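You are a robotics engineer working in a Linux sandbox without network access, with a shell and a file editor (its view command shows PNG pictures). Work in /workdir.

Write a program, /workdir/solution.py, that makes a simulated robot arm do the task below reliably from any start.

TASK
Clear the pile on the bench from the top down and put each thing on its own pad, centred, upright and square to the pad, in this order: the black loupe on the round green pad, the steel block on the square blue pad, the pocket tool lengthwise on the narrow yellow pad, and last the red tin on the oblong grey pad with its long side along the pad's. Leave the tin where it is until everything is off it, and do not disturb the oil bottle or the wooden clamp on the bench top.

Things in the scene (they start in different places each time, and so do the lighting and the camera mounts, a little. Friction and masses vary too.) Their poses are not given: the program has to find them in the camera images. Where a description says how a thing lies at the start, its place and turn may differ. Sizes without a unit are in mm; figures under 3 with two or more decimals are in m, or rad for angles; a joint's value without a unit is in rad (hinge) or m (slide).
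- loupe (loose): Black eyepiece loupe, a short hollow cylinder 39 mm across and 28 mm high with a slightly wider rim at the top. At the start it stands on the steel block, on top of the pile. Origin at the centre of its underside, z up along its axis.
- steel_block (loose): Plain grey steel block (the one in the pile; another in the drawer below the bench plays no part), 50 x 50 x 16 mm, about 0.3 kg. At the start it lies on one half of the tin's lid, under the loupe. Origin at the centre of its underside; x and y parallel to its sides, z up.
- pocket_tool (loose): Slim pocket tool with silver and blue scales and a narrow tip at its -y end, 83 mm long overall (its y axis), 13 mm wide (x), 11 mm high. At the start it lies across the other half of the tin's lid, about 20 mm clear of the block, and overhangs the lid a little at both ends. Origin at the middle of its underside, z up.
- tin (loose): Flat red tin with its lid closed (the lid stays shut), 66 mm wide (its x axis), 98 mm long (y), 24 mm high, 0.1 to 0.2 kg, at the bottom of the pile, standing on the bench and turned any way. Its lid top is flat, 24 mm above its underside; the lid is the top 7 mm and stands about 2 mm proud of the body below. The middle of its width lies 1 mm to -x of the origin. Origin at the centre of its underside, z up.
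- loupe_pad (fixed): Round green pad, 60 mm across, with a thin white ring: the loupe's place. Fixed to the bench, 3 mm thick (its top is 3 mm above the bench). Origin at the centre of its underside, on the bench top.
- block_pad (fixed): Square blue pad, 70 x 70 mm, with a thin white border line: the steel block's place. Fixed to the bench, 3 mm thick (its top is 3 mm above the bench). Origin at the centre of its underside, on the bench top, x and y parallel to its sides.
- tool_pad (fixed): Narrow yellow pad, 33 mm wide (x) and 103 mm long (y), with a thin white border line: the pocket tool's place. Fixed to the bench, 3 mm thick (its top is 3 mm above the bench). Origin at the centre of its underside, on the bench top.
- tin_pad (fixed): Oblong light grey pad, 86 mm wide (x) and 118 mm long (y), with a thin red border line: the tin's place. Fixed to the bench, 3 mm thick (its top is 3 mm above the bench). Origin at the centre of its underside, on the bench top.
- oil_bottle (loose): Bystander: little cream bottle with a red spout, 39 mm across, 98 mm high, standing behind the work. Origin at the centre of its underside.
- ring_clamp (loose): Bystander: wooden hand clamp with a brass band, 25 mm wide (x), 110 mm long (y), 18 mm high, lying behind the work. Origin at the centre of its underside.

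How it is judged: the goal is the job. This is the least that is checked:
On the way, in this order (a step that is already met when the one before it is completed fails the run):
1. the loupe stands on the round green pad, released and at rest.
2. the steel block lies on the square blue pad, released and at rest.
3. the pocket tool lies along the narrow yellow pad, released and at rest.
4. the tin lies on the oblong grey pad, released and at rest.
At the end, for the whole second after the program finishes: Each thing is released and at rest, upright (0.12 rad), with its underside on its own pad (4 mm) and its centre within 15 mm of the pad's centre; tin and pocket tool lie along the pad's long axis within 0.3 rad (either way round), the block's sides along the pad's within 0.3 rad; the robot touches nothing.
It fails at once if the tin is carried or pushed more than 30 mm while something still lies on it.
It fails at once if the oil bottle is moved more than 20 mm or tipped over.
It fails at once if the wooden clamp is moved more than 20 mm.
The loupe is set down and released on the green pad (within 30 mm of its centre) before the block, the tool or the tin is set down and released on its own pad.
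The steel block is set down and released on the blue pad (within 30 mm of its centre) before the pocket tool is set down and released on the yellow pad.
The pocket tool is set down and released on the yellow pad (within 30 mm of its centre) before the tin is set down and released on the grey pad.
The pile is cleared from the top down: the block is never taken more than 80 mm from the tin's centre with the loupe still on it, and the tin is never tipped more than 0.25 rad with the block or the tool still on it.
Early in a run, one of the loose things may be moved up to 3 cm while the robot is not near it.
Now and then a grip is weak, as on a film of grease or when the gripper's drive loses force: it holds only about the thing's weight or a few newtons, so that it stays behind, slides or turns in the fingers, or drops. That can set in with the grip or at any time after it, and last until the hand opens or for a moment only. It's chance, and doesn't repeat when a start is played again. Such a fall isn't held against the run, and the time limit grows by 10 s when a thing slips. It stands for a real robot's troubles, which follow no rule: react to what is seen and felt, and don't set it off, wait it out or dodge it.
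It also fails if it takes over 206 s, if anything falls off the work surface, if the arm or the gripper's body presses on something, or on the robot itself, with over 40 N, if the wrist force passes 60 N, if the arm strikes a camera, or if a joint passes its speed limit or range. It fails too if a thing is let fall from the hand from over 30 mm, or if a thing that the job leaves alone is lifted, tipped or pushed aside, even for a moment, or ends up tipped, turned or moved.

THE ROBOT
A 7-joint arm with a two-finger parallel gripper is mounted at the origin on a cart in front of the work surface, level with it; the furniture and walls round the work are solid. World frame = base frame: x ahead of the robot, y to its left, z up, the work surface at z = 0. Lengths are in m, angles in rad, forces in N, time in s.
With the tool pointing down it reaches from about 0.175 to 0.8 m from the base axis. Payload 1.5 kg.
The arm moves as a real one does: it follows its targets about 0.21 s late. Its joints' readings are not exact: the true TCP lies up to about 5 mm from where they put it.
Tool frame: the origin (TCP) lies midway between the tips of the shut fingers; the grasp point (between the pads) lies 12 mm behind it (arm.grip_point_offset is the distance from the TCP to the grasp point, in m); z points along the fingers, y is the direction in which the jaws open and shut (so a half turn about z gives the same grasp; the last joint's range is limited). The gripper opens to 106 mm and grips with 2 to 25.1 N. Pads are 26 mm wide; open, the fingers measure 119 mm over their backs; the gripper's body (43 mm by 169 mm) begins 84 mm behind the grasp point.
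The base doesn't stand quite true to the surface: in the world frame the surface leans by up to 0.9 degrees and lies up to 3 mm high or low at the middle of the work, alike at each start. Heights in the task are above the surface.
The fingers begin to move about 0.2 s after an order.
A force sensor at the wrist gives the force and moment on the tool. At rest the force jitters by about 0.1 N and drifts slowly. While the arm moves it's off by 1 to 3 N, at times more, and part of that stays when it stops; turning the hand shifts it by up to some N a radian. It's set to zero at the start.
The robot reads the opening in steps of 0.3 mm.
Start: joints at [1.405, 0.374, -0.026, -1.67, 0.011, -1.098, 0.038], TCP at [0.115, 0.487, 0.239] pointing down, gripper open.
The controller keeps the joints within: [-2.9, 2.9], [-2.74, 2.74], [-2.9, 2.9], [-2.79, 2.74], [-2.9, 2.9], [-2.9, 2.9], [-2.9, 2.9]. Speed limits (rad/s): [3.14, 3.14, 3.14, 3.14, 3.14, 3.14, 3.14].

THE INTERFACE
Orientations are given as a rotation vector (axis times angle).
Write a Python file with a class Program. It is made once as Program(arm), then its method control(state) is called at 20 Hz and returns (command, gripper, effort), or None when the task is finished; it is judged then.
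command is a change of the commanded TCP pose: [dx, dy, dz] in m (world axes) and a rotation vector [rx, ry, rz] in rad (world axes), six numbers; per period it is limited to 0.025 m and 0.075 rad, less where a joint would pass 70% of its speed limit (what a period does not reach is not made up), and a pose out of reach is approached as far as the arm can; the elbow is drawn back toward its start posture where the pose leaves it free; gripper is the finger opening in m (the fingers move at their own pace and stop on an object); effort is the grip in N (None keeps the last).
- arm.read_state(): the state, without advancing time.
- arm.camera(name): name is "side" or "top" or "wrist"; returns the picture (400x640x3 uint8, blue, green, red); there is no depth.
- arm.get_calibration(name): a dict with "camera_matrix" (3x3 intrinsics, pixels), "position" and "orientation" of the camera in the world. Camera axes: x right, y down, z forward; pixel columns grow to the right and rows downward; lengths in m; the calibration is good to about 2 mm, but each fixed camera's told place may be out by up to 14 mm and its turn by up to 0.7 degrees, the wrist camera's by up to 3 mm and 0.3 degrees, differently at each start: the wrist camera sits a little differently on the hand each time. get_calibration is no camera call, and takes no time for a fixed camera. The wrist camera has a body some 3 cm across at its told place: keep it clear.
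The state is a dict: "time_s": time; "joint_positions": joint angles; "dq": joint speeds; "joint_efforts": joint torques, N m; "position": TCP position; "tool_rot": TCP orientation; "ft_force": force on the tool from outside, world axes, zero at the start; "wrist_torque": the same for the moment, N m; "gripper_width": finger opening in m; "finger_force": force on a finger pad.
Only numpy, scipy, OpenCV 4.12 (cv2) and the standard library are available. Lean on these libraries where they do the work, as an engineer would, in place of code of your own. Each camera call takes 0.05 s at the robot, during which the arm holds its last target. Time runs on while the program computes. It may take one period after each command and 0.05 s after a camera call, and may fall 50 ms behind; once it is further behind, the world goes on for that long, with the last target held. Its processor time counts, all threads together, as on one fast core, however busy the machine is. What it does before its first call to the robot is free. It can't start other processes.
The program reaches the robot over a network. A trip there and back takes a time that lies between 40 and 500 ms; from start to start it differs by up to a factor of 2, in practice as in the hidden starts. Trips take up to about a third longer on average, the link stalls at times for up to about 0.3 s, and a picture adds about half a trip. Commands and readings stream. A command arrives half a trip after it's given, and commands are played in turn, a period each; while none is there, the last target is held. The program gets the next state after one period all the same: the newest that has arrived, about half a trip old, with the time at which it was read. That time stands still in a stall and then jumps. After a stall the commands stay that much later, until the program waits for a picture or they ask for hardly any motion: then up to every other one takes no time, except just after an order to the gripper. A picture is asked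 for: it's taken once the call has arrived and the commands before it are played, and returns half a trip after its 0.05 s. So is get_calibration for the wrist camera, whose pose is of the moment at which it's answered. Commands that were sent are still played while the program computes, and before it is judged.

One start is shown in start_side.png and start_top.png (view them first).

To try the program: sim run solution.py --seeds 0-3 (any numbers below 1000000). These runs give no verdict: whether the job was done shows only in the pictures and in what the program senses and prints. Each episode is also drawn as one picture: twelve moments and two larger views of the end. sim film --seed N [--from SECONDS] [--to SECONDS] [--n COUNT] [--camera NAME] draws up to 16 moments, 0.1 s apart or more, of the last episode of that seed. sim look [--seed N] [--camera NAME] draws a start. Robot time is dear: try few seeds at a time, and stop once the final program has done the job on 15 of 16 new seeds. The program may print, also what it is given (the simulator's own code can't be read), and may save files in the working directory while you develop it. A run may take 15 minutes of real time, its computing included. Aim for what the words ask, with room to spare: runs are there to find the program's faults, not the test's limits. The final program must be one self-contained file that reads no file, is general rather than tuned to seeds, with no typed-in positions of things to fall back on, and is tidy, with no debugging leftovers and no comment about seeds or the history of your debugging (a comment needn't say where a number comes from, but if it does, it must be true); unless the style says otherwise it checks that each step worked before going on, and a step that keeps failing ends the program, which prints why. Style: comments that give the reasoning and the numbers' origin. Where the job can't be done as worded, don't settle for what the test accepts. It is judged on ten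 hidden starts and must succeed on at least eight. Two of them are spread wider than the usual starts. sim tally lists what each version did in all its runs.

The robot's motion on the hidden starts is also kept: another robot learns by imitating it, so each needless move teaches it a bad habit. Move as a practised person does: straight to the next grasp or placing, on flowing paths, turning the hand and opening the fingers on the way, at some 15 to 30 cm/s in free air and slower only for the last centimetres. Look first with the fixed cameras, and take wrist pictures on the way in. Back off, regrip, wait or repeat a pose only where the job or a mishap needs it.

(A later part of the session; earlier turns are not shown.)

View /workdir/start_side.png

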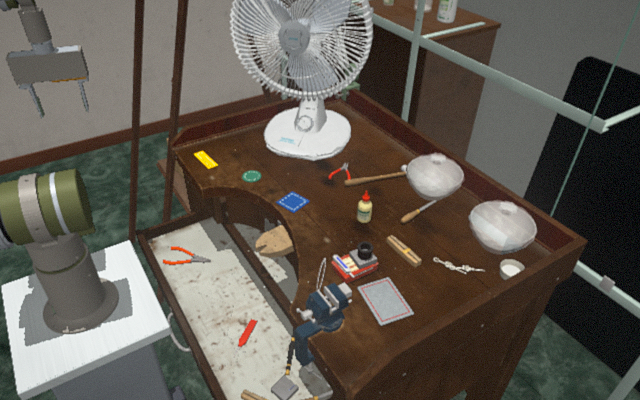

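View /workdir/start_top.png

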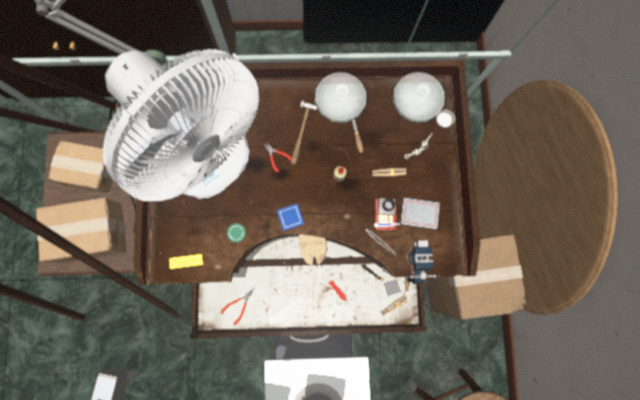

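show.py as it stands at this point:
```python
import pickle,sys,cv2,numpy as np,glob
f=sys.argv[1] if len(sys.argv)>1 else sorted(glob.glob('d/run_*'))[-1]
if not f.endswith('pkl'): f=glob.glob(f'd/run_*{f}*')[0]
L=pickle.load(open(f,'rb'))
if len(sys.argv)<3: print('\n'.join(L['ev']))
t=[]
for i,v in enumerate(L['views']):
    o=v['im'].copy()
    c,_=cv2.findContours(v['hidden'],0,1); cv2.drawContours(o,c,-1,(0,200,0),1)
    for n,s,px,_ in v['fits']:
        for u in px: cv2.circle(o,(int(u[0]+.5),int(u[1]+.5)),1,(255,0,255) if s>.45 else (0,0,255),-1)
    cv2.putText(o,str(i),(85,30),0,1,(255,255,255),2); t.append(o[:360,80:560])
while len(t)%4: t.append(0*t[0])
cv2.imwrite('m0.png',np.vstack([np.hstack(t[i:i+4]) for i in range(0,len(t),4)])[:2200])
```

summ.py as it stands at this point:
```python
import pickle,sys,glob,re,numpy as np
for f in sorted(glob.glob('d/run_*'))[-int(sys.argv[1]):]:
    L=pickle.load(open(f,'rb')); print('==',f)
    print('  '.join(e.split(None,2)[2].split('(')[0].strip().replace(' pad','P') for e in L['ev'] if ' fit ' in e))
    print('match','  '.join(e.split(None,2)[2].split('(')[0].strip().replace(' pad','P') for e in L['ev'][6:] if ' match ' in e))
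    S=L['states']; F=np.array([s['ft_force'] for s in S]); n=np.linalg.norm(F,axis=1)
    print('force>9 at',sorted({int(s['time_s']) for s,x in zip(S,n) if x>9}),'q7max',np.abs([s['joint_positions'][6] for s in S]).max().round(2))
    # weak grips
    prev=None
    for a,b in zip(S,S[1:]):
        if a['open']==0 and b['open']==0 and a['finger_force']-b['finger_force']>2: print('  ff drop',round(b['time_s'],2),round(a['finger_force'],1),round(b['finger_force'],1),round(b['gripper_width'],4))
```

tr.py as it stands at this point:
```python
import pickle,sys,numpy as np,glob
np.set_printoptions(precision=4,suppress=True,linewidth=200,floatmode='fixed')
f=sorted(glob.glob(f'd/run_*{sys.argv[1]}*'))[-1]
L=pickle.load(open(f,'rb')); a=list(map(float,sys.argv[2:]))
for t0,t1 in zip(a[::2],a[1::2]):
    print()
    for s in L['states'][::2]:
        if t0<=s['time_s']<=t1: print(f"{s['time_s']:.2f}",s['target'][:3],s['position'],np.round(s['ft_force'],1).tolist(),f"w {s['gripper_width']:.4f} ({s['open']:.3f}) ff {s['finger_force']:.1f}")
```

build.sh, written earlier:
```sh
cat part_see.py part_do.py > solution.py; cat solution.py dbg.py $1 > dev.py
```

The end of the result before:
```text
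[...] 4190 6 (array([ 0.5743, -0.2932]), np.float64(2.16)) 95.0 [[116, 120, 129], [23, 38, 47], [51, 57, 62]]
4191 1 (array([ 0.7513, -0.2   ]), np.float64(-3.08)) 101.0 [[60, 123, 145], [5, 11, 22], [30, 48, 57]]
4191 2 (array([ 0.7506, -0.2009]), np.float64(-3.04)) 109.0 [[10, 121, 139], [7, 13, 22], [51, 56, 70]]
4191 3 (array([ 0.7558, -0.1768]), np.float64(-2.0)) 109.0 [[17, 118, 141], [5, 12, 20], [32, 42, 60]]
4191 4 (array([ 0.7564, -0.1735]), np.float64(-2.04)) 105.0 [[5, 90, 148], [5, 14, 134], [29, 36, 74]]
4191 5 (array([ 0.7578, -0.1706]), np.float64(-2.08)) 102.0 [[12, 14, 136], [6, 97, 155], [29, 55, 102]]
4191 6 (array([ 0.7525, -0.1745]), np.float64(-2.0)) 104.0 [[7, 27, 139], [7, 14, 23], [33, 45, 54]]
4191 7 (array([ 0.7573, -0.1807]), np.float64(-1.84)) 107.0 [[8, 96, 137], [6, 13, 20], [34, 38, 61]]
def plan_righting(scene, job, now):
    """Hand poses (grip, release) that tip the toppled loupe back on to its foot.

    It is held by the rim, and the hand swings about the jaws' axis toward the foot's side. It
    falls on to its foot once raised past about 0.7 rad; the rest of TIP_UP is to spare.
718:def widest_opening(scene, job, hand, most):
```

```bash
cd /workdir && cat drop.py > drop1.py && cat >> drop1.py <<'E'
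    def transfer(s,job):
        yield from _Q.transfer(s,job)
        yield from s.hand.move([(above(s.hand.target,.07),.15)])
        raise Failure('test ends after the loupe')
E
sh build.sh drop1.py; sim run dev.py --seeds 4,20,21,22 2>&1 | cut -c1-220
```

```text
seed 4: ran (27.5 s, 0.69 s of it while the program computed)
  peaks (forces smoothed over 0.04 s; joint_speed as a share of its limit): {'wrist_N': 8.4, 'joint_speed': 0.34}
  printed:
    FORCED DROP loupe 0.169 8.0
    The loupe slipped from the fingers; looking for it again.
    The loupe lies on its side; standing it up.
    Stopped: test ends after the loupe.
    /workdir/d/run_1799223466.521_4486.pkl
seed 20: ran (20.4 s, 0.41 s of it while the program computed)
  peaks (forces smoothed over 0.04 s; joint_speed as a share of its limit): {'wrist_N': 6.7, 'joint_speed': 0.21}
  printed:
    FORCED DROP loupe 0.134 8.2583
    The loupe slipped from the fingers; looking for it again.
    Stopped: test ends after the loupe.
    /workdir/d/run_1799223450.043_4491.pkl
seed 21: ran (22.07 s, 0.39 s of it while the program computed)
  peaks (forces smoothed over 0.04 s; joint_speed as a share of its limit): {'wrist_N': 10.09, 'joint_speed': 0.16}
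  printed:
    FORCED DROP loupe 0.14 7.225
    The loupe slipped from the fingers; looking for it again.
    Stopped: test ends after the loupe.
    /workdir/d/run_1799223458.627_4487.pkl
seed 22: ran (20.58 s, 0.28 s of it while the program computed)
  peaks (forces smoothed over 0.04 s; joint_speed as a share of its limit): {'wrist_N': 14.24, 'joint_speed': 0.26}
  printed:
    FORCED DROP loupe 0.299 9.1833
    The loupe slipped from the fingers; looking for it again.
    Stopped: test ends after the loupe.
    /workdir/d/run_1799223457.483_4490.pkl
seed 4 drawn, picture: /workdir/pics/film_25_4.png
seed 20 drawn, picture: /workdir/pics/film_25_20.png
seed 21 drawn, picture: /workdir/pics/film_25_21.png
seed 22 drawn, picture: /workdir/pics/film_25_22.png
4 run
```

```bash
cd /workdir && python3 show.py 4486 | grep -v plan_ | cut -c1-150 | grep -E "PICT|fit loupe"; python3 summ.py 4 | cut -c1-220
```

View /workdir/m0.png

```text
4.28 PICTURE 0 4.8917 target-pose [-0.0015 -0.004  -0.005  -0.0003  0.0132  0.0003] w 0.0601 F [ 0.1  0.5 -0.1] ff 0.0
4.28   fit loupe 0.91 (0.6783,-0.1029,0.0342,0.081) 28ms
4.28   fit loupe 0.91 (0.6783,-0.1029,0.0342,0.073) 20ms
9.05 PICTURE 1 9.525 target-pose [-0.0009 -0.0006 -0.0009 -0.0006  0.0012  0.0009] w 0.0006 F [0.1 0.2 0.1] ff 0.0
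10.52 PICTURE 2 11.025 target-pose [ 0.0015  0.0026  0.0002  0.0038 -0.0007  0.0001] w 0.0601 F [-0.1  0.3  0.1] ff 0.0
10.52   fit loupe 0.25 (0.5776,-0.2957,-0.0026,0.070) 40ms
10.52   fit loupe 0.22 (0.5814,-0.2996,0.0182,-0.051) 36ms
10.52   fit loupe 0.09 (0.4615,-0.2181,0.0342,0.036) 44ms
18.73 PICTURE 3 19.1917 target-pose [-0.0009 -0.0017 -0.0002 -0.0038 -0.0029 -0.0002] w 0.0601 F [-0.2  0.2 -0.1] ff 0.0
18.73   fit loupe 0.94 (0.5795,-0.2971,-0.0026,2.197) 40ms
18.73   fit loupe 0.94 (0.5795,-0.2971,-0.0026,2.199) 36ms
22.42 PICTURE 4 22.9083 target-pose [-0.0002 -0.0005 -0.0003  0.0006  0.0036  0.0003] w 0.0376 F [ 0.1  0.1 -0.4] ff 15.0
22.42   fit loupe 0.98 (0.5917,-0.3976,0.0347,2.197) 16ms
22.42   fit loupe 0.98 (0.5917,-0.3976,0.0347,2.197) 28ms
24.48 PICTURE 5 24.9833 target-pose [ 0.0006  0.0007  0.0016  0.0008 -0.0005 -0.0014] w 0.05 F [-0.4 -0.1 -0.5] ff 0.0
24.48   fit loupe 0.86 (0.5951,-0.4032,-0.0016,2.201) 20ms
24.48   fit loupe 0.90 (0.5951,-0.4032,-0.0016,2.199) 16ms
== d/run_1799223450.043_4491.pkl
blueP 1.00  blueP 1.00  tin 0.92  loupe 0.92  loupe 0.92  greenP 1.00  greenP 1.00  greenP 1.00  loupe 0.94  loupe 0.89  loupe 0.85  greenP 1.00  greenP 1.00  greenP 1.00  loupe 0.86  loupe 0.86
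match blueP 0.85  tin 0.33  loupe 0.94  greenP 0.73  loupe 0.90  loupe 0.75  greenP 0.43  loupe 0.73
force>9 at [] q7max 0.69
  ff drop 8.92 15.0 0.0 0.0403
== d/run_1799223457.483_4490.pkl
tin 0.64  loupe 0.93  loupe 0.95  loupe 0.96  loupe 0.90  loupe 0.89  greenP 1.00  greenP 0.48  greenP 1.00  loupe 0.94  loupe 0.94
match tin 0.28  loupe 0.95  oil bottle 0.40  loupe 0.61  loupe 0.75  greenP 0.51  loupe 0.85
force>9 at [17] q7max 1.25
  ff drop 9.81 15.0 0.0 0.0403
== d/run_1799223458.627_4487.pkl
tin 0.74  loupe 0.96  loupe 0.95  yellowP 1.00  yellowP 1.00  loupe 0.96  loupe 0.97  loupe 0.97  greenP 1.00  greenP 1.00  greenP 1.00  loupe 0.91  loupe 0.95
match tin 0.34  loupe 0.91  yellowP 0.82  loupe 0.94  loupe 0.75  greenP 0.47  loupe 0.83
force>9 at [18] q7max 1.04
  ff drop 7.99 15.0 0.0 0.0388
== d/run_1799223466.521_4486.pkl
tin 0.83  loupe 0.91  loupe 0.91  blueP 0.82  blueP 0.82  loupe 0.25  loupe 0.22  loupe 0.09  loupe 0.94  loupe 0.94  loupe 0.98  loupe 0.98  greenP 1.00  greenP 1.00  greenP 1.00  loupe 0.86  loupe 0.90
match oil bottle 0.55  tin 0.30  loupe 0.96  blueP 0.64  loupe 0.60  loupe 0.46  loupe 0.45  toppled loupe 0.94  loupe 0.87  loupe 0.77  greenP 0.42  loupe 0.83
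force>9 at [17] q7max 1.28
  ff drop 8.53 15.0 0.0 0.0394
```

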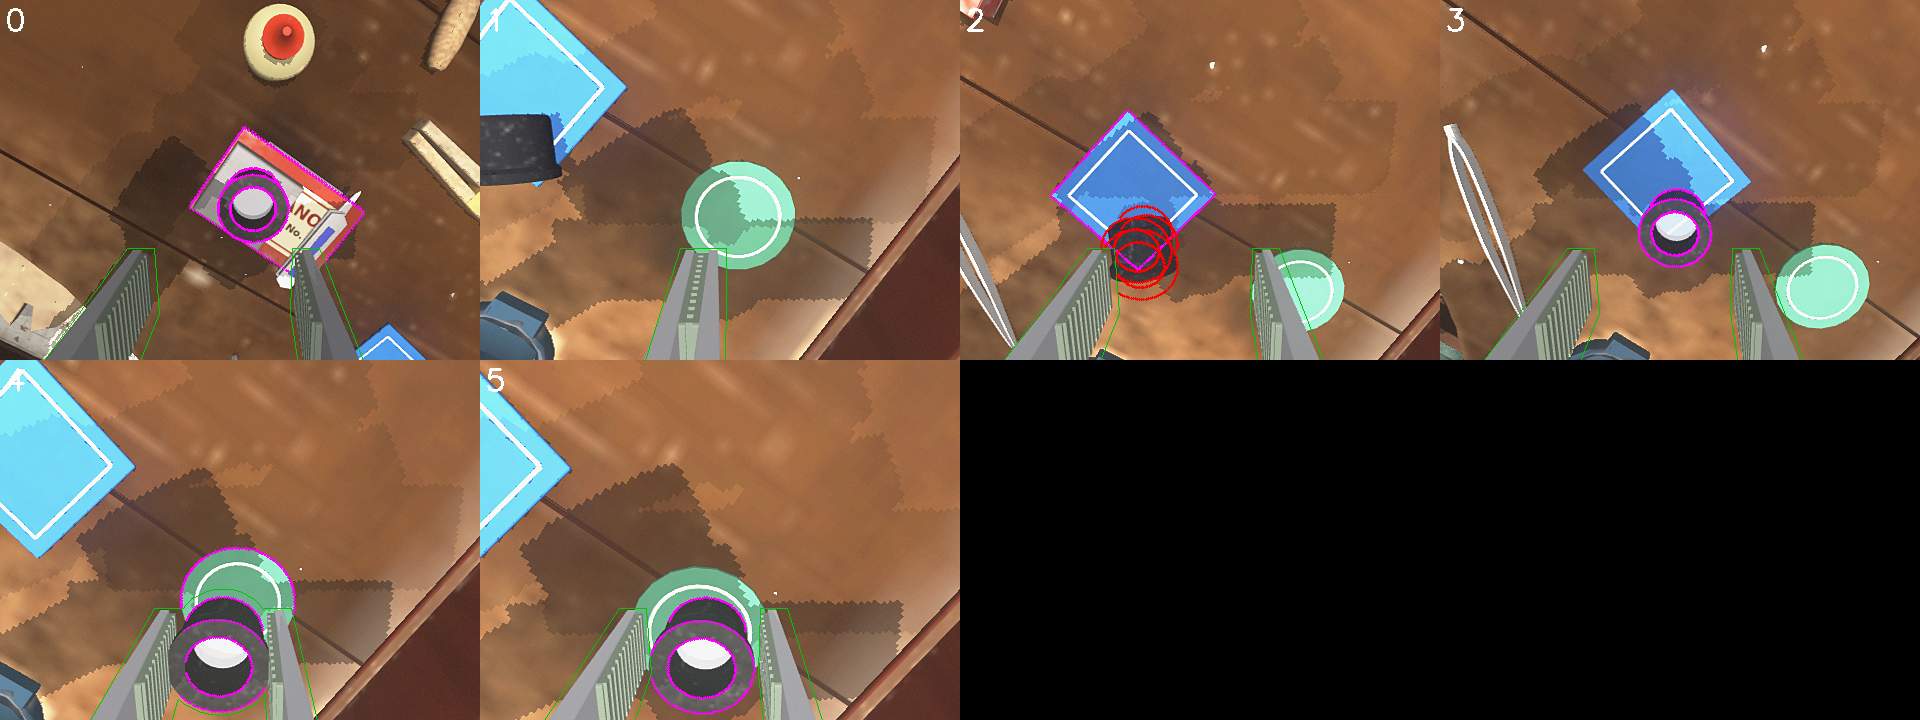

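```bash
cd /workdir && sh build.sh; sim run dev.py --seeds 32,77,70,104 2>&1 | cut -c1-220; python3 summ.py 4 | cut -c1-420
```

```text
seed 32: ran (45.98 s, 1.05 s of it while the program computed)
  peaks (forces smoothed over 0.04 s; joint_speed as a share of its limit): {'wrist_N': 12.53, 'joint_speed': 0.36}
  printed:
    Done: all four things were seen lying on their pads.
    /workdir/d/run_1799223663.486_4604.pkl
seed 77: ran (56.89 s, 0.7 s of it while the program computed)
  peaks (forces smoothed over 0.04 s; joint_speed as a share of its limit): {'wrist_N': 17.06, 'joint_speed': 0.42}
  printed:
    The tin was held too weakly and has been put back; looking for it again.
    The tin slipped from the fingers; looking for it again.
    Done: all four things were seen lying on their pads.
    /workdir/d/run_1799223733.789_4607.pkl
seed 70: ran (59.08 s, 0.75 s of it while the program computed)
  peaks (forces smoothed over 0.04 s; joint_speed as a share of its limit): {'wrist_N': 20.33, 'joint_speed': 0.41}
  printed:
    The pocket tool slipped from the fingers; looking for it again.
    Done: all four things were seen lying on their pads.
    /workdir/d/run_1799223696.216_4608.pkl
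seed 104: ran (48.78 s, 0.63 s of it while the program computed)
  peaks (forces smoothed over 0.04 s; joint_speed as a share of its limit): {'wrist_N': 19.46, 'joint_speed': 0.34}
  printed:
    Done: all four things were seen lying on their pads.
    /workdir/d/run_1799223653.315_4606.pkl
seed 32 drawn, picture: /workdir/pics/film_29_32.png
seed 70 drawn, picture: /workdir/pics/film_29_70.png
seed 77 drawn, picture: /workdir/pics/film_29_77.png
seed 104 drawn, picture: /workdir/pics/film_29_104.png
4 run
== d/run_1799223653.315_4606.pkl
tin 0.58  loupe 0.85  loupe 0.85  loupe 0.86  loupe 0.86  greenP 1.00  greenP 1.00  loupe 0.83  loupe 0.83  tin 0.77  tin 0.77  steel block 0.91  steel block 0.92  steel block 0.97  steel block 0.97  blueP 1.00  blueP 1.00  blueP 1.00  steel block 0.96  steel block 0.96  tin 0.89  tin 0.89  pocket tool 1.00  pocket tool 1.00  pocket tool 1.00  pocket tool 0.88  greyP 0.99  greyP 0.67  greyP 0.99  yellowP 1.00  yellow
match tin 0.25  loupe 0.93  loupe 0.72  greenP 0.49  loupe 0.87  tin 0.31  steel block 0.89  steel block 0.62  blueP 0.35  steel block 0.70  tin 0.62  pocket tool 0.63  pocket tool 0.47  greyP 0.82  yellowP 0.45  pocket tool 0.59  tin 0.74  tin 0.58  greyP 0.20  tin 0.61
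force>9 at [32, 45] q7max 1.86
== d/run_1799223663.486_4604.pkl
tin 0.70  loupe 0.91  loupe 0.31  loupe 0.99  loupe 1.00  greenP 1.00  greenP 1.00  loupe 0.97  loupe 0.96  tin 0.56  tin 0.68  steel block 0.82  steel block 0.91  tin 0.87  tin 0.85  steel block 0.89  steel block 0.89  steel block 0.83  steel block 0.83  blueP 1.00  blueP 1.00  blueP 1.00  steel block 0.77  steel block 0.77  tin 0.81  tin 0.81  pocket tool 1.00  pocket tool 1.00  pocket tool 1.00  pocket tool 0.80  
match tin 0.36  loupe 0.72  loupe 0.54  greenP 0.31  loupe 0.62  tin 0.44  steel block 0.77  tin 0.31  steel block 0.83  steel block 0.72  blueP 0.36  steel block 0.79  tin 0.61  pocket tool 0.65  pocket tool 0.46  greyP 0.84  yellowP 0.27  pocket tool 0.67  tin 0.77  tin 0.47  greyP 0.18  tin 0.50
force>9 at [20, 30, 31] q7max 2.14
== d/run_1799223696.216_4608.pkl
tin 0.68  loupe 0.94  loupe 0.95  loupe 0.95  loupe 0.96  greenP 1.00  greenP 1.00  greenP 1.00  loupe 0.64  loupe 0.67  tin 0.85  tin 0.83  steel block 0.95  steel block 0.98  steel block 0.98  steel block 0.84  blueP 1.00  blueP 1.00  blueP 1.00  steel block 0.66  steel block 0.64  tin 0.97  tin 0.96  pocket tool 1.00  pocket tool 1.00  pocket tool 0.94  pocket tool 0.80  pocket tool 1.00  pocket tool 0.87  pocket 
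match tin 0.29  loupe 0.92  loupe 0.73  greenP 0.65  loupe 0.73  tin 0.32  steel block 0.82  steel block 0.63  blueP 0.40  steel block 0.67  tin 0.63  pocket tool 0.66  pocket tool 0.72  pocket tool 0.72  pocket tool 0.41  yellowP 0.33  pocket tool 0.64  tin 0.75  tin 0.52  greyP 0.20  tin 0.57
force>9 at [12, 55] q7max 1.87
  ff drop 34.32 15.0 11.2 0.0127
  ff drop 34.37 11.2 2.7 0.013
== d/run_1799223733.789_4607.pkl
tin 0.79  loupe 0.93  loupe 0.94  loupe 0.95  loupe 0.95  greenP 1.00  greenP 1.00  loupe 0.95  loupe 0.94  tin 0.78  tin 0.79  steel block 0.99  steel block 0.99  steel block 0.99  steel block 0.99  blueP 1.00  blueP 1.00  blueP 1.00  steel block 0.86  steel block 0.85  tin 0.81  tin 0.85  pocket tool 1.00  pocket tool 1.00  pocket tool 1.00  pocket tool 0.85  yellowP 1.00  yellowP 1.00  yellowP 1.00  pocket tool 1.
match tin 0.28  loupe 0.83  loupe 0.33  greenP 0.28  loupe 0.34  tin 0.33  steel block 0.83  steel block 0.72  blueP 0.34  steel block 0.79  tin 0.58  pocket tool 0.54  pocket tool 0.42  yellowP 0.31  pocket tool 0.63  tin 0.77  tin 0.76  tin 0.64  tin 0.44  greyP 0.18  tin 0.50
force>9 at [10, 29, 39] q7max 2.06
  ff drop 35.17 20.0 13.2 0.0642
  ff drop 43.94 20.0 0.9 0.0527
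```

```bash
cd /workdir && python3 show.py 4608 | cut -c1-170 | awk '$1>29 && $1<48'; cp m0.png mA.png;  python3 show.py 4607 | cut -c1-170 | awk '$1>32'; cp m0.png mB.png; python3 tr.py 4608 32 38 | awk 'NR%3==1' | cut -c1-170;  python3 tr.py 4607 34 46 | awk 'NR%3==1' | cut -c1-170
```

View /workdir/mA.png

View /workdir/mB.png

```text
31.12 PICTURE 6 31.9167 target-pose [ 0.0003  0.0013 -0.0004  0.0013  0.0007  0.0006] w 0.0349 F [ 0.1 -0.4 -0.2] ff 0.0
31.12   match tin 0.63 (0.4918,0.4337,-0.0005,-0.949) -> (0.4958,0.4297,-0.0005,-0.949) 96ms
31.12   fit tin 0.97 (0.4964,0.4294,-0.0019,-0.952) 69ms
31.12   fit tin 0.96 (0.4963,0.4294,-0.0019,-0.950) 91ms
31.12   match pocket tool 0.66 (0.4695,0.4103,0.0221,0.619) -> (0.4675,0.4083,0.0221,0.619) 656ms
31.12   fit pocket tool 1.00 (0.4670,0.4090,0.0221,0.625) 32ms
31.12   fit pocket tool 1.00 (0.4669,0.4090,0.0221,0.622) 31ms
31.12 plan_transfer pocket tool [ 0.463  0.415  0.026 -0.946 -0.12   0.   ] [ 0.713 -0.057  0.005 -1.692 -0.12   0.   ] fan [0.105 0.111] 68ms
31.12 plan_transfer pocket tool [ 0.463  0.415  0.026 -0.946 -0.12   0.   ] [ 0.713 -0.057  0.005 -1.692 -0.12   0.   ] fan [0.105 0.111] 68ms
31.12 widest_opening 0.033 4ms
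34.21 plan_route zmax 0.046 mid [0.588 0.181 0.038] end [ 0.713 -0.053  0.04 ] fan 0.047 7ms
35.28 plan_transfer pocket tool [ 0.462  0.415  0.026 -0.946 -0.12   0.   ] [ 0.713 -0.057  0.005 -1.692 -0.12   0.   ] fan [0.105 0.111] 32ms
35.28 plan_route zmax 0.096 mid [0.46  0.419 0.073] end [0.457 0.422 0.096] fan 0.096 12ms
36.12 PICTURE 7 37.025 target-pose [ 0.0006 -0.0007  0.0005 -0.0014 -0.0001  0.0003] w 0.0349 F [-0.3 -0.3  0. ] ff 0.0
36.12   match pocket tool 0.72 (0.4668,0.4088,0.0014,0.625) -> (0.4668,0.4188,0.0014,0.625) 112ms
36.12   fit pocket tool 0.94 (0.4658,0.4193,0.0014,0.626) 20ms
36.12   fit pocket tool 0.80 (0.4712,0.4118,0.0014,0.623) 16ms
36.12   match pocket tool 0.72 (0.4668,0.4088,0.0221,0.625) -> (0.4688,0.4128,0.0221,0.625) 136ms
36.12   fit pocket tool 1.00 (0.4691,0.4122,0.0221,0.620) 28ms
36.12   fit pocket tool 0.87 (0.4700,0.4111,0.0221,0.621) 24ms
36.12 plan_transfer pocket tool [ 0.465  0.418  0.026 -0.951 -0.12   0.   ] [ 0.713 -0.057  0.005 -1.692 -0.12   0.   ] fan [0.102 0.111] 40ms
36.12 plan_transfer pocket tool [ 0.465  0.418  0.026 -0.951 -0.12   0.   ] [ 0.713 -0.057  0.005 -1.692 -0.12   0.   ] fan [0.102 0.111] 32ms
36.12 widest_opening 0.033 0ms
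39.08 plan_route zmax 0.046 mid [0.589 0.183 0.038] end [ 0.713 -0.053  0.04 ] fan 0.045 16ms
42.08 PICTURE 8 42.8417 target-pose [-0.0004 -0.0004 -0.0005  0.0002 -0.0002 -0.0003] w 0.0127 F [-0.2 -0.2 -0.4] ff 14.9
42.08   match pocket tool 0.41 (0.7121,-0.0596,0.0361,-0.120) -> (0.7161,-0.0616,0.0361,-0.120) 12ms
42.08   fit pocket tool 0.96 (0.7157,-0.0615,0.0361,-0.140) 16ms
42.08   fit pocket tool 0.83 (0.7102,-0.0594,0.0361,-0.142) 16ms
42.08   match yellow pad 0.33 (0.7135,-0.0490,-0.0015,-0.121) -> (0.7135,-0.0530,-0.0015,-0.121) 20ms
42.08   fit yellow pad 1.00 (0.7140,-0.0530,-0.0015,-0.141) 20ms
42.08   fit yellow pad 1.00 (0.7140,-0.0530,-0.0015,-0.141) 22ms
42.08   fit yellow pad 1.00 (0.7140,-0.0531,-0.0015,-0.142) 16ms
42.08 sidestep [0. 0.] 4ms
44.60 widest_opening 0.025 8ms
44.92 PICTURE 9 45.5917 target-pose [ 0.0001  0.0008  0.0006  0.001  -0.      0.0004] w 0.0249 F [ 0.1 -0.2  0.3] ff 0.0
44.92   match pocket tool 0.64 (0.7140,-0.0531,0.0015,-0.142) -> (0.7140,-0.0551,0.0015,-0.142) 72ms
44.92   fit pocket tool 0.96 (0.7140,-0.0543,0.0015,-0.155) 32ms
44.92   fit pocket tool 0.96 (0.7140,-0.0544,0.0015,-0.153) 44ms
44.92 plan_transfer tin [0.496 0.429 0.007 0.619 0.    0.   ] [0.543 0.279 0.011 1.933 0.    0.   ] fan [0.054 0.055] 64ms
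44.92 plan_route zmax 0.077 mid [0.582 0.182 0.056] end [0.496 0.429 0.077] fan 0.024 20ms
32.37 PICTURE 9 32.925 target-pose [ 0.0015  0.0016  0.0005  0.002  -0.0002  0.0015] w 0.0861 F [-0.1 -0.2 -0.2] ff 0.0
32.37   match tin 0.77 (0.5807,0.3170,-0.0005,0.420) -> (0.5847,0.3130,-0.0005,0.420) 68ms
32.37   fit tin 1.00 (0.5840,0.3137,-0.0027,0.414) 32ms
32.37   fit tin 1.00 (0.5840,0.3137,-0.0028,0.415) 28ms
32.37 plan_transfer tin [ 0.585  0.312  0.006 -1.157 -0.36   0.   ] [ 0.63  -0.331  0.01  -1.692 -0.36   0.   ] fan [0.017 0.311] 56ms
32.37 plan_transfer tin [ 0.585  0.312  0.006 -1.157 -0.36   0.   ] [ 0.63  -0.331  0.01  -1.692 -0.36   0.   ] fan [0.017 0.311] 56ms
32.37 widest_opening 0.084 4ms
34.83 plan_route zmax 0.057 mid [ 0.578 -0.005  0.057] end [ 0.631 -0.318  0.045] fan 0.011 19ms
39.20 widest_opening 0.076 2ms
39.53 plan_transfer tin [ 0.585  0.315  0.008 -1.157 -0.36   0.   ] [ 0.63  -0.331  0.01  -1.692 -0.36   0.   ] fan [0.016 0.311] 56ms
39.53 plan_route zmax 0.078 mid [0.579 0.327 0.059] end [0.574 0.339 0.078] fan 0.010 12ms
40.51 PICTURE 10 41.125 target-pose [-0.0004 -0.0002  0.0005  0.0004 -0.0003  0.0002] w 0.0861 F [-0.3 -0.2  0.1] ff 0.0
40.51   match tin 0.76 (0.5841,0.3159,-0.0013,0.414) -> (0.5901,0.3159,-0.0013,0.414) 96ms
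40.51   fit tin 0.99 (0.5890,0.3173,-0.0017,0.420) 51ms
40.51   fit tin 0.99 (0.5890,0.3173,-0.0016,0.419) 47ms
40.51 plan_transfer tin [ 0.59   0.316  0.007 -1.151 -0.36   0.   ] [ 0.63  -0.331  0.01  -1.692 -0.36   0.   ] fan [0.012 0.311] 97ms
40.51 plan_transfer tin [ 0.59   0.316  0.007 -1.151 -0.36   0.   ] [ 0.63  -0.331  0.01  -1.692 -0.36   0.   ] fan [0.012 0.311] 92ms
40.51 widest_opening 0.084 4ms
43.04 plan_route zmax 0.057 mid [ 0.581 -0.003  0.057] end [ 0.631 -0.318  0.045] fan 0.007 16ms
44.30 plan_transfer tin [ 0.59   0.314  0.008 -1.151 -0.36   0.   ] [ 0.63  -0.331  0.01  -1.692 -0.36   0.   ] fan [0.013 0.311] 76ms
44.30 plan_route zmax 0.078 mid [0.559 0.263 0.061] end [0.579 0.338 0.078] fan 0.007 16ms
45.58 PICTURE 11 46.075 target-pose [ 0.0006 -0.0006 -0.0005 -0.0011  0.0002 -0.0006] w 0.0861 F [-0.2 -0.2 -0.1] ff 0.0
45.58   match tin 0.64 (0.5890,0.3154,-0.0013,0.420) -> (0.5670,0.3074,-0.0013,0.420) 83ms
45.58   fit tin 1.00 (0.5675,0.3073,-0.0022,0.473) 36ms
45.58 plan_transfer tin [ 0.568  0.306  0.007 -1.097 -0.36   0.   ] [ 0.63  -0.331  0.01  -1.692 -0.36   0.   ] fan [0.041 0.311] 84ms
45.58 plan_transfer tin [ 0.568  0.306  0.007 -1.097 -0.36   0.   ] [ 0.63  -0.331  0.01  -1.692 -0.36   0.   ] fan [0.041 0.311] 84ms
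45.58 widest_opening 0.084 4ms
47.99 plan_route zmax 0.057 mid [ 0.6   -0.006  0.057] end [ 0.631 -0.318  0.045] fan 0.021 19ms
51.52 PICTURE 12 52.0667 target-pose [-0.0009 -0.0011 -0.0001 -0.0013 -0.0003  0.0002] w 0.0639 F [-0.3 -0.3 -1.5] ff 20.0
51.52   match tin 0.44 (0.6319,-0.3141,0.0360,-0.119) -> (0.6339,-0.3161,0.0360,-0.119) 20ms
51.52   fit tin 1.00 (0.6344,-0.3159,0.0360,-0.123) 32ms
51.52   fit tin 0.98 (0.6344,-0.3159,0.0360,-0.123) 24ms
51.52   match grey pad 0.18 (0.6299,-0.3293,-0.0017,-0.121) -> (0.6399,-0.3353,-0.0017,-0.251) 32ms
51.52   fit grey pad 1.00 (0.6336,-0.3294,-0.0020,-0.121) 32ms
51.52   fit grey pad 1.00 (0.6336,-0.3295,-0.0020,-0.121) 24ms
51.52   fit grey pad 1.00 (0.6335,-0.3294,-0.0018,-0.118) 20ms
51.52 sidestep [0. 0.] 8ms
53.45 widest_opening 0.076 2ms
53.78 PICTURE 13 54.3 target-pose [-0.0001  0.0012  0.0009  0.0022 -0.0002 -0.0008] w 0.0761 F [-0.2  0.1 -0.2] ff 0.0
53.78   match tin 0.50 (0.6335,-0.3294,0.0012,-0.118) -> (0.6335,-0.3334,0.0012,-0.118) 52ms
53.78   fit tin 1.00 (0.6340,-0.3323,0.0012,-0.122) 32ms
53.78   fit tin 1.00 (0.6340,-0.3323,0.0012,-0.122) 36ms

32.39 [0.4565 0.4244 0.0877] [0.4554 0.4265 0.0975] [0.1, -0.2, 0.2] w 0.0349 (0.033) ff 0.0
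32.69 [0.4609 0.4176 0.0470] [0.4554 0.4266 0.0975] [0.2, -0.2, 0.0] w 0.0349 (0.033) ff 0.0
32.91 [0.4625 0.4153 0.0269] [0.4570 0.4270 0.0951] [0.0, -0.5, 1.0] w 0.0332 (0.033) ff 0.0
33.30 [0.4626 0.4151 0.0257] [0.4602 0.4181 0.0508] [-1.0, 0.5, -0.2] w 0.0329 (0.000) ff 0.0
33.60 [0.4626 0.4151 0.0257] [0.4621 0.4171 0.0369] [-0.1, 0.6, -0.5] w 0.0329 (0.000) ff 0.0
33.90 [0.4626 0.4151 0.0257] [0.4626 0.4157 0.0271] [0.4, 0.1, -0.0] w 0.0329 (0.000) ff 0.0
34.21 [0.4626 0.4151 0.0257] [0.4626 0.4153 0.0255] [-0.2, -0.2, 1.2] w 0.0127 (0.000) ff 15.0
34.50 [0.4626 0.4151 0.0357] [0.4626 0.4154 0.0253] [0.3, -0.1, -0.3] w 0.0130 (0.000) ff 2.0
34.80 [0.4626 0.4151 0.0457] [0.4626 0.4154 0.0257] [-0.0, -0.2, -0.1] w 0.0130 (0.000) ff 2.0
35.09 [0.4618 0.4163 0.0418] [0.4627 0.4156 0.0268] [-0.2, -0.2, -0.3] w 0.0130 (0.000) ff 2.0
35.38 [0.4616 0.4166 0.0410] [0.4623 0.4149 0.0399] [-0.3, -1.1, -0.3] w 0.0009 (0.000) ff 0.0
35.70 [0.4588 0.4200 0.0804] [0.4625 0.4156 0.0445] [0.3, -0.1, -0.3] w 0.0006 (0.035) ff 0.0
35.94 [0.4575 0.4218 0.0957] [0.4623 0.4174 0.0427] [0.1, -0.3, 0.2] w 0.0006 (0.035) ff 0.0
37.29 [0.4570 0.4225 0.0944] [0.4574 0.4222 0.0956] [0.1, -0.2, -0.1] w 0.0349 (0.033) ff 0.0
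37.58 [0.4609 0.4212 0.0655] [0.4575 0.4221 0.0958] [0.1, -0.3, -0.2] w 0.0349 (0.033) ff 0.0
37.89 [0.4644 0.4189 0.0313] [0.4589 0.4230 0.0951] [-0.1, 0.5, 0.2] w 0.0332 (0.033) ff 0.0

34.26 [0.5846 0.3124 0.0063] [0.5832 0.3163 0.0168] [-0.2, 0.4, 0.0] w 0.0841 (0.000) ff 0.0
34.56 [0.5846 0.3124 0.0063] [0.5850 0.3137 0.0078] [-0.2, -0.2, -0.2] w 0.0841 (0.000) ff 0.0
34.88 [0.5846 0.3124 0.0064] [0.5847 0.3128 0.0061] [-1.0, -0.0, 1.2] w 0.0639 (0.000) ff 20.0
35.17 [0.5846 0.3124 0.0214] [0.5849 0.3128 0.0061] [-1.1, -0.0, 1.1] w 0.0642 (0.000) ff 13.2
35.48 [0.5846 0.3124 0.0408] [0.5848 0.3131 0.0070] [-0.6, 0.7, -1.1] w 0.0642 (0.000) ff 11.6
35.78 [0.5831 0.3158 0.0397] [0.5846 0.3129 0.0259] [-0.3, 1.3, -1.1] w 0.0633 (0.000) ff 20.0
36.07 [0.5800 0.3227 0.0363] [0.5849 0.3130 0.0394] [-0.2, -0.1, -1.3] w 0.0633 (0.000) ff 20.0
36.37 [0.5805 0.3217 0.0333] [0.5838 0.3173 0.0399] [-0.2, -0.0, -1.6] w 0.0633 (0.000) ff 20.0
36.67 [0.5809 0.3207 0.0303] [0.5809 0.3225 0.0362] [-0.4, -0.4, -1.6] w 0.0633 (0.000) ff 20.0
36.98 [0.5814 0.3196 0.0273] [0.5815 0.3229 0.0335] [-0.3, -0.1, -1.0] w 0.0633 (0.000) ff 20.0
37.27 [0.5818 0.3186 0.0243] [0.5816 0.3213 0.0301] [-0.4, 0.1, -2.0] w 0.0633 (0.000) ff 20.0
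37.57 [0.5823 0.3176 0.0213] [0.5820 0.3202 0.0271] [-0.4, 0.3, -1.9] w 0.0633 (0.000) ff 20.0
37.85 [0.5827 0.3165 0.0183] [0.5824 0.3192 0.0243] [0.3, -0.0, -2.0] w 0.0633 (0.000) ff 20.0
38.17 [0.5832 0.3155 0.0153] [0.5829 0.3181 0.0210] [-0.3, -0.2, -1.6] w 0.0633 (0.000) ff 20.0
38.48 [0.5837 0.3145 0.0123] [0.5833 0.3170 0.0180] [-0.3, -0.2, -1.6] w 0.0633 (0.000) ff 20.0
38.77 [0.5841 0.3134 0.0093] [0.5838 0.3160 0.0150] [-0.4, -0.3, -1.3] w 0.0633 (0.000) ff 20.0
39.08 [0.5846 0.3124 0.0063] [0.5844 0.3151 0.0130] [-1.0, 0.2, 2.2] w 0.0633 (0.000) ff 20.0
39.38 [0.5836 0.3145 0.0124] [0.5855 0.3146 0.0129] [-3.8, 1.7, 11.5] w 0.0633 (0.076) ff 20.0
39.66 [0.5836 0.3145 0.0149] [0.5863 0.3142 0.0128] [-4.7, 2.1, 15.7] w 0.0633 (0.076) ff 20.0
39.98 [0.5795 0.3250 0.0547] [0.5847 0.3148 0.0114] [0.2, -0.0, 0.6] w 0.0755 (0.086) ff 0.0
40.28 [0.5741 0.3387 0.0777] [0.5828 0.3143 0.0197] [-0.5, -0.4, -2.3] w 0.0761 (0.086) ff 0.0
41.22 [0.5745 0.3389 0.0771] [0.5745 0.3391 0.0774] [-0.4, 0.2, -0.2] w 0.0861 (0.084) ff 0.0
41.52 [0.5799 0.3323 0.0563] [0.5745 0.3393 0.0777] [-0.2, -0.1, -0.1] w 0.0861 (0.084) ff 0.0
41.87 [0.5878 0.3199 0.0186] [0.5756 0.3402 0.0774] [-0.5, 0.2, -0.4] w 0.0841 (0.084) ff 0.0
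42.18 [0.5895 0.3161 0.0076] [0.5818 0.3309 0.0479] [-0.1, -0.1, -0.7] w 0.0841 (0.084) ff 0.0
42.47 [0.5895 0.3160 0.0073] [0.5877 0.3198 0.0181] [0.1, 0.1, -0.4] w 0.0841 (0.000) ff 0.0
42.77 [0.5895 0.3160 0.0073] [0.5896 0.3170 0.0091] [-0.3, 0.0, -0.0] w 0.0841 (0.000) ff 0.0
43.09 [0.5895 0.3160 0.0074] [0.5895 0.3164 0.0082] [-0.5, -0.0, 0.4] w 0.0639 (0.000) ff 20.0
43.37 [0.5895 0.3160 0.0224] [0.5895 0.3164 0.0082] [-1.2, 0.3, 1.6] w 0.0639 (0.000) ff 20.0
43.65 [0.5838 0.2937 0.0431] [0.5897 0.3164 0.0081] [-0.2, 0.1, 0.5] w 0.0639 (0.000) ff 20.0
43.98 [0.5709 0.2225 0.0440] [0.5923 0.3160 0.0305] [2.1, 1.9, 1.0] w 0.0379 (0.000) ff 0.8
44.25 [0.5674 0.1852 0.0440] [0.5821 0.2846 0.0427] [-0.5, 1.1, -1.0] w 0.0006 (0.000) ff 0.0
44.58 [0.5664 0.2030 0.0479] [0.5713 0.2116 0.0456] [-0.7, -1.0, 0.4] w 0.0006 (0.086) ff 0.0
44.85 [0.5601 0.2799 0.0647] [0.5681 0.1892 0.0449] [-0.1, -0.8, -0.1] w 0.0006 (0.086) ff 0.0
45.18 [0.5769 0.3354 0.0771] [0.5649 0.2219 0.0531] [-0.7, -0.1, -1.0] w 0.0595 (0.086) ff 0.0
45.47 [0.5788 0.3381 0.0777] [0.5639 0.2938 0.0679] [-0.2, -0.4, 0.2] w 0.0858 (0.086) ff 0.0
```

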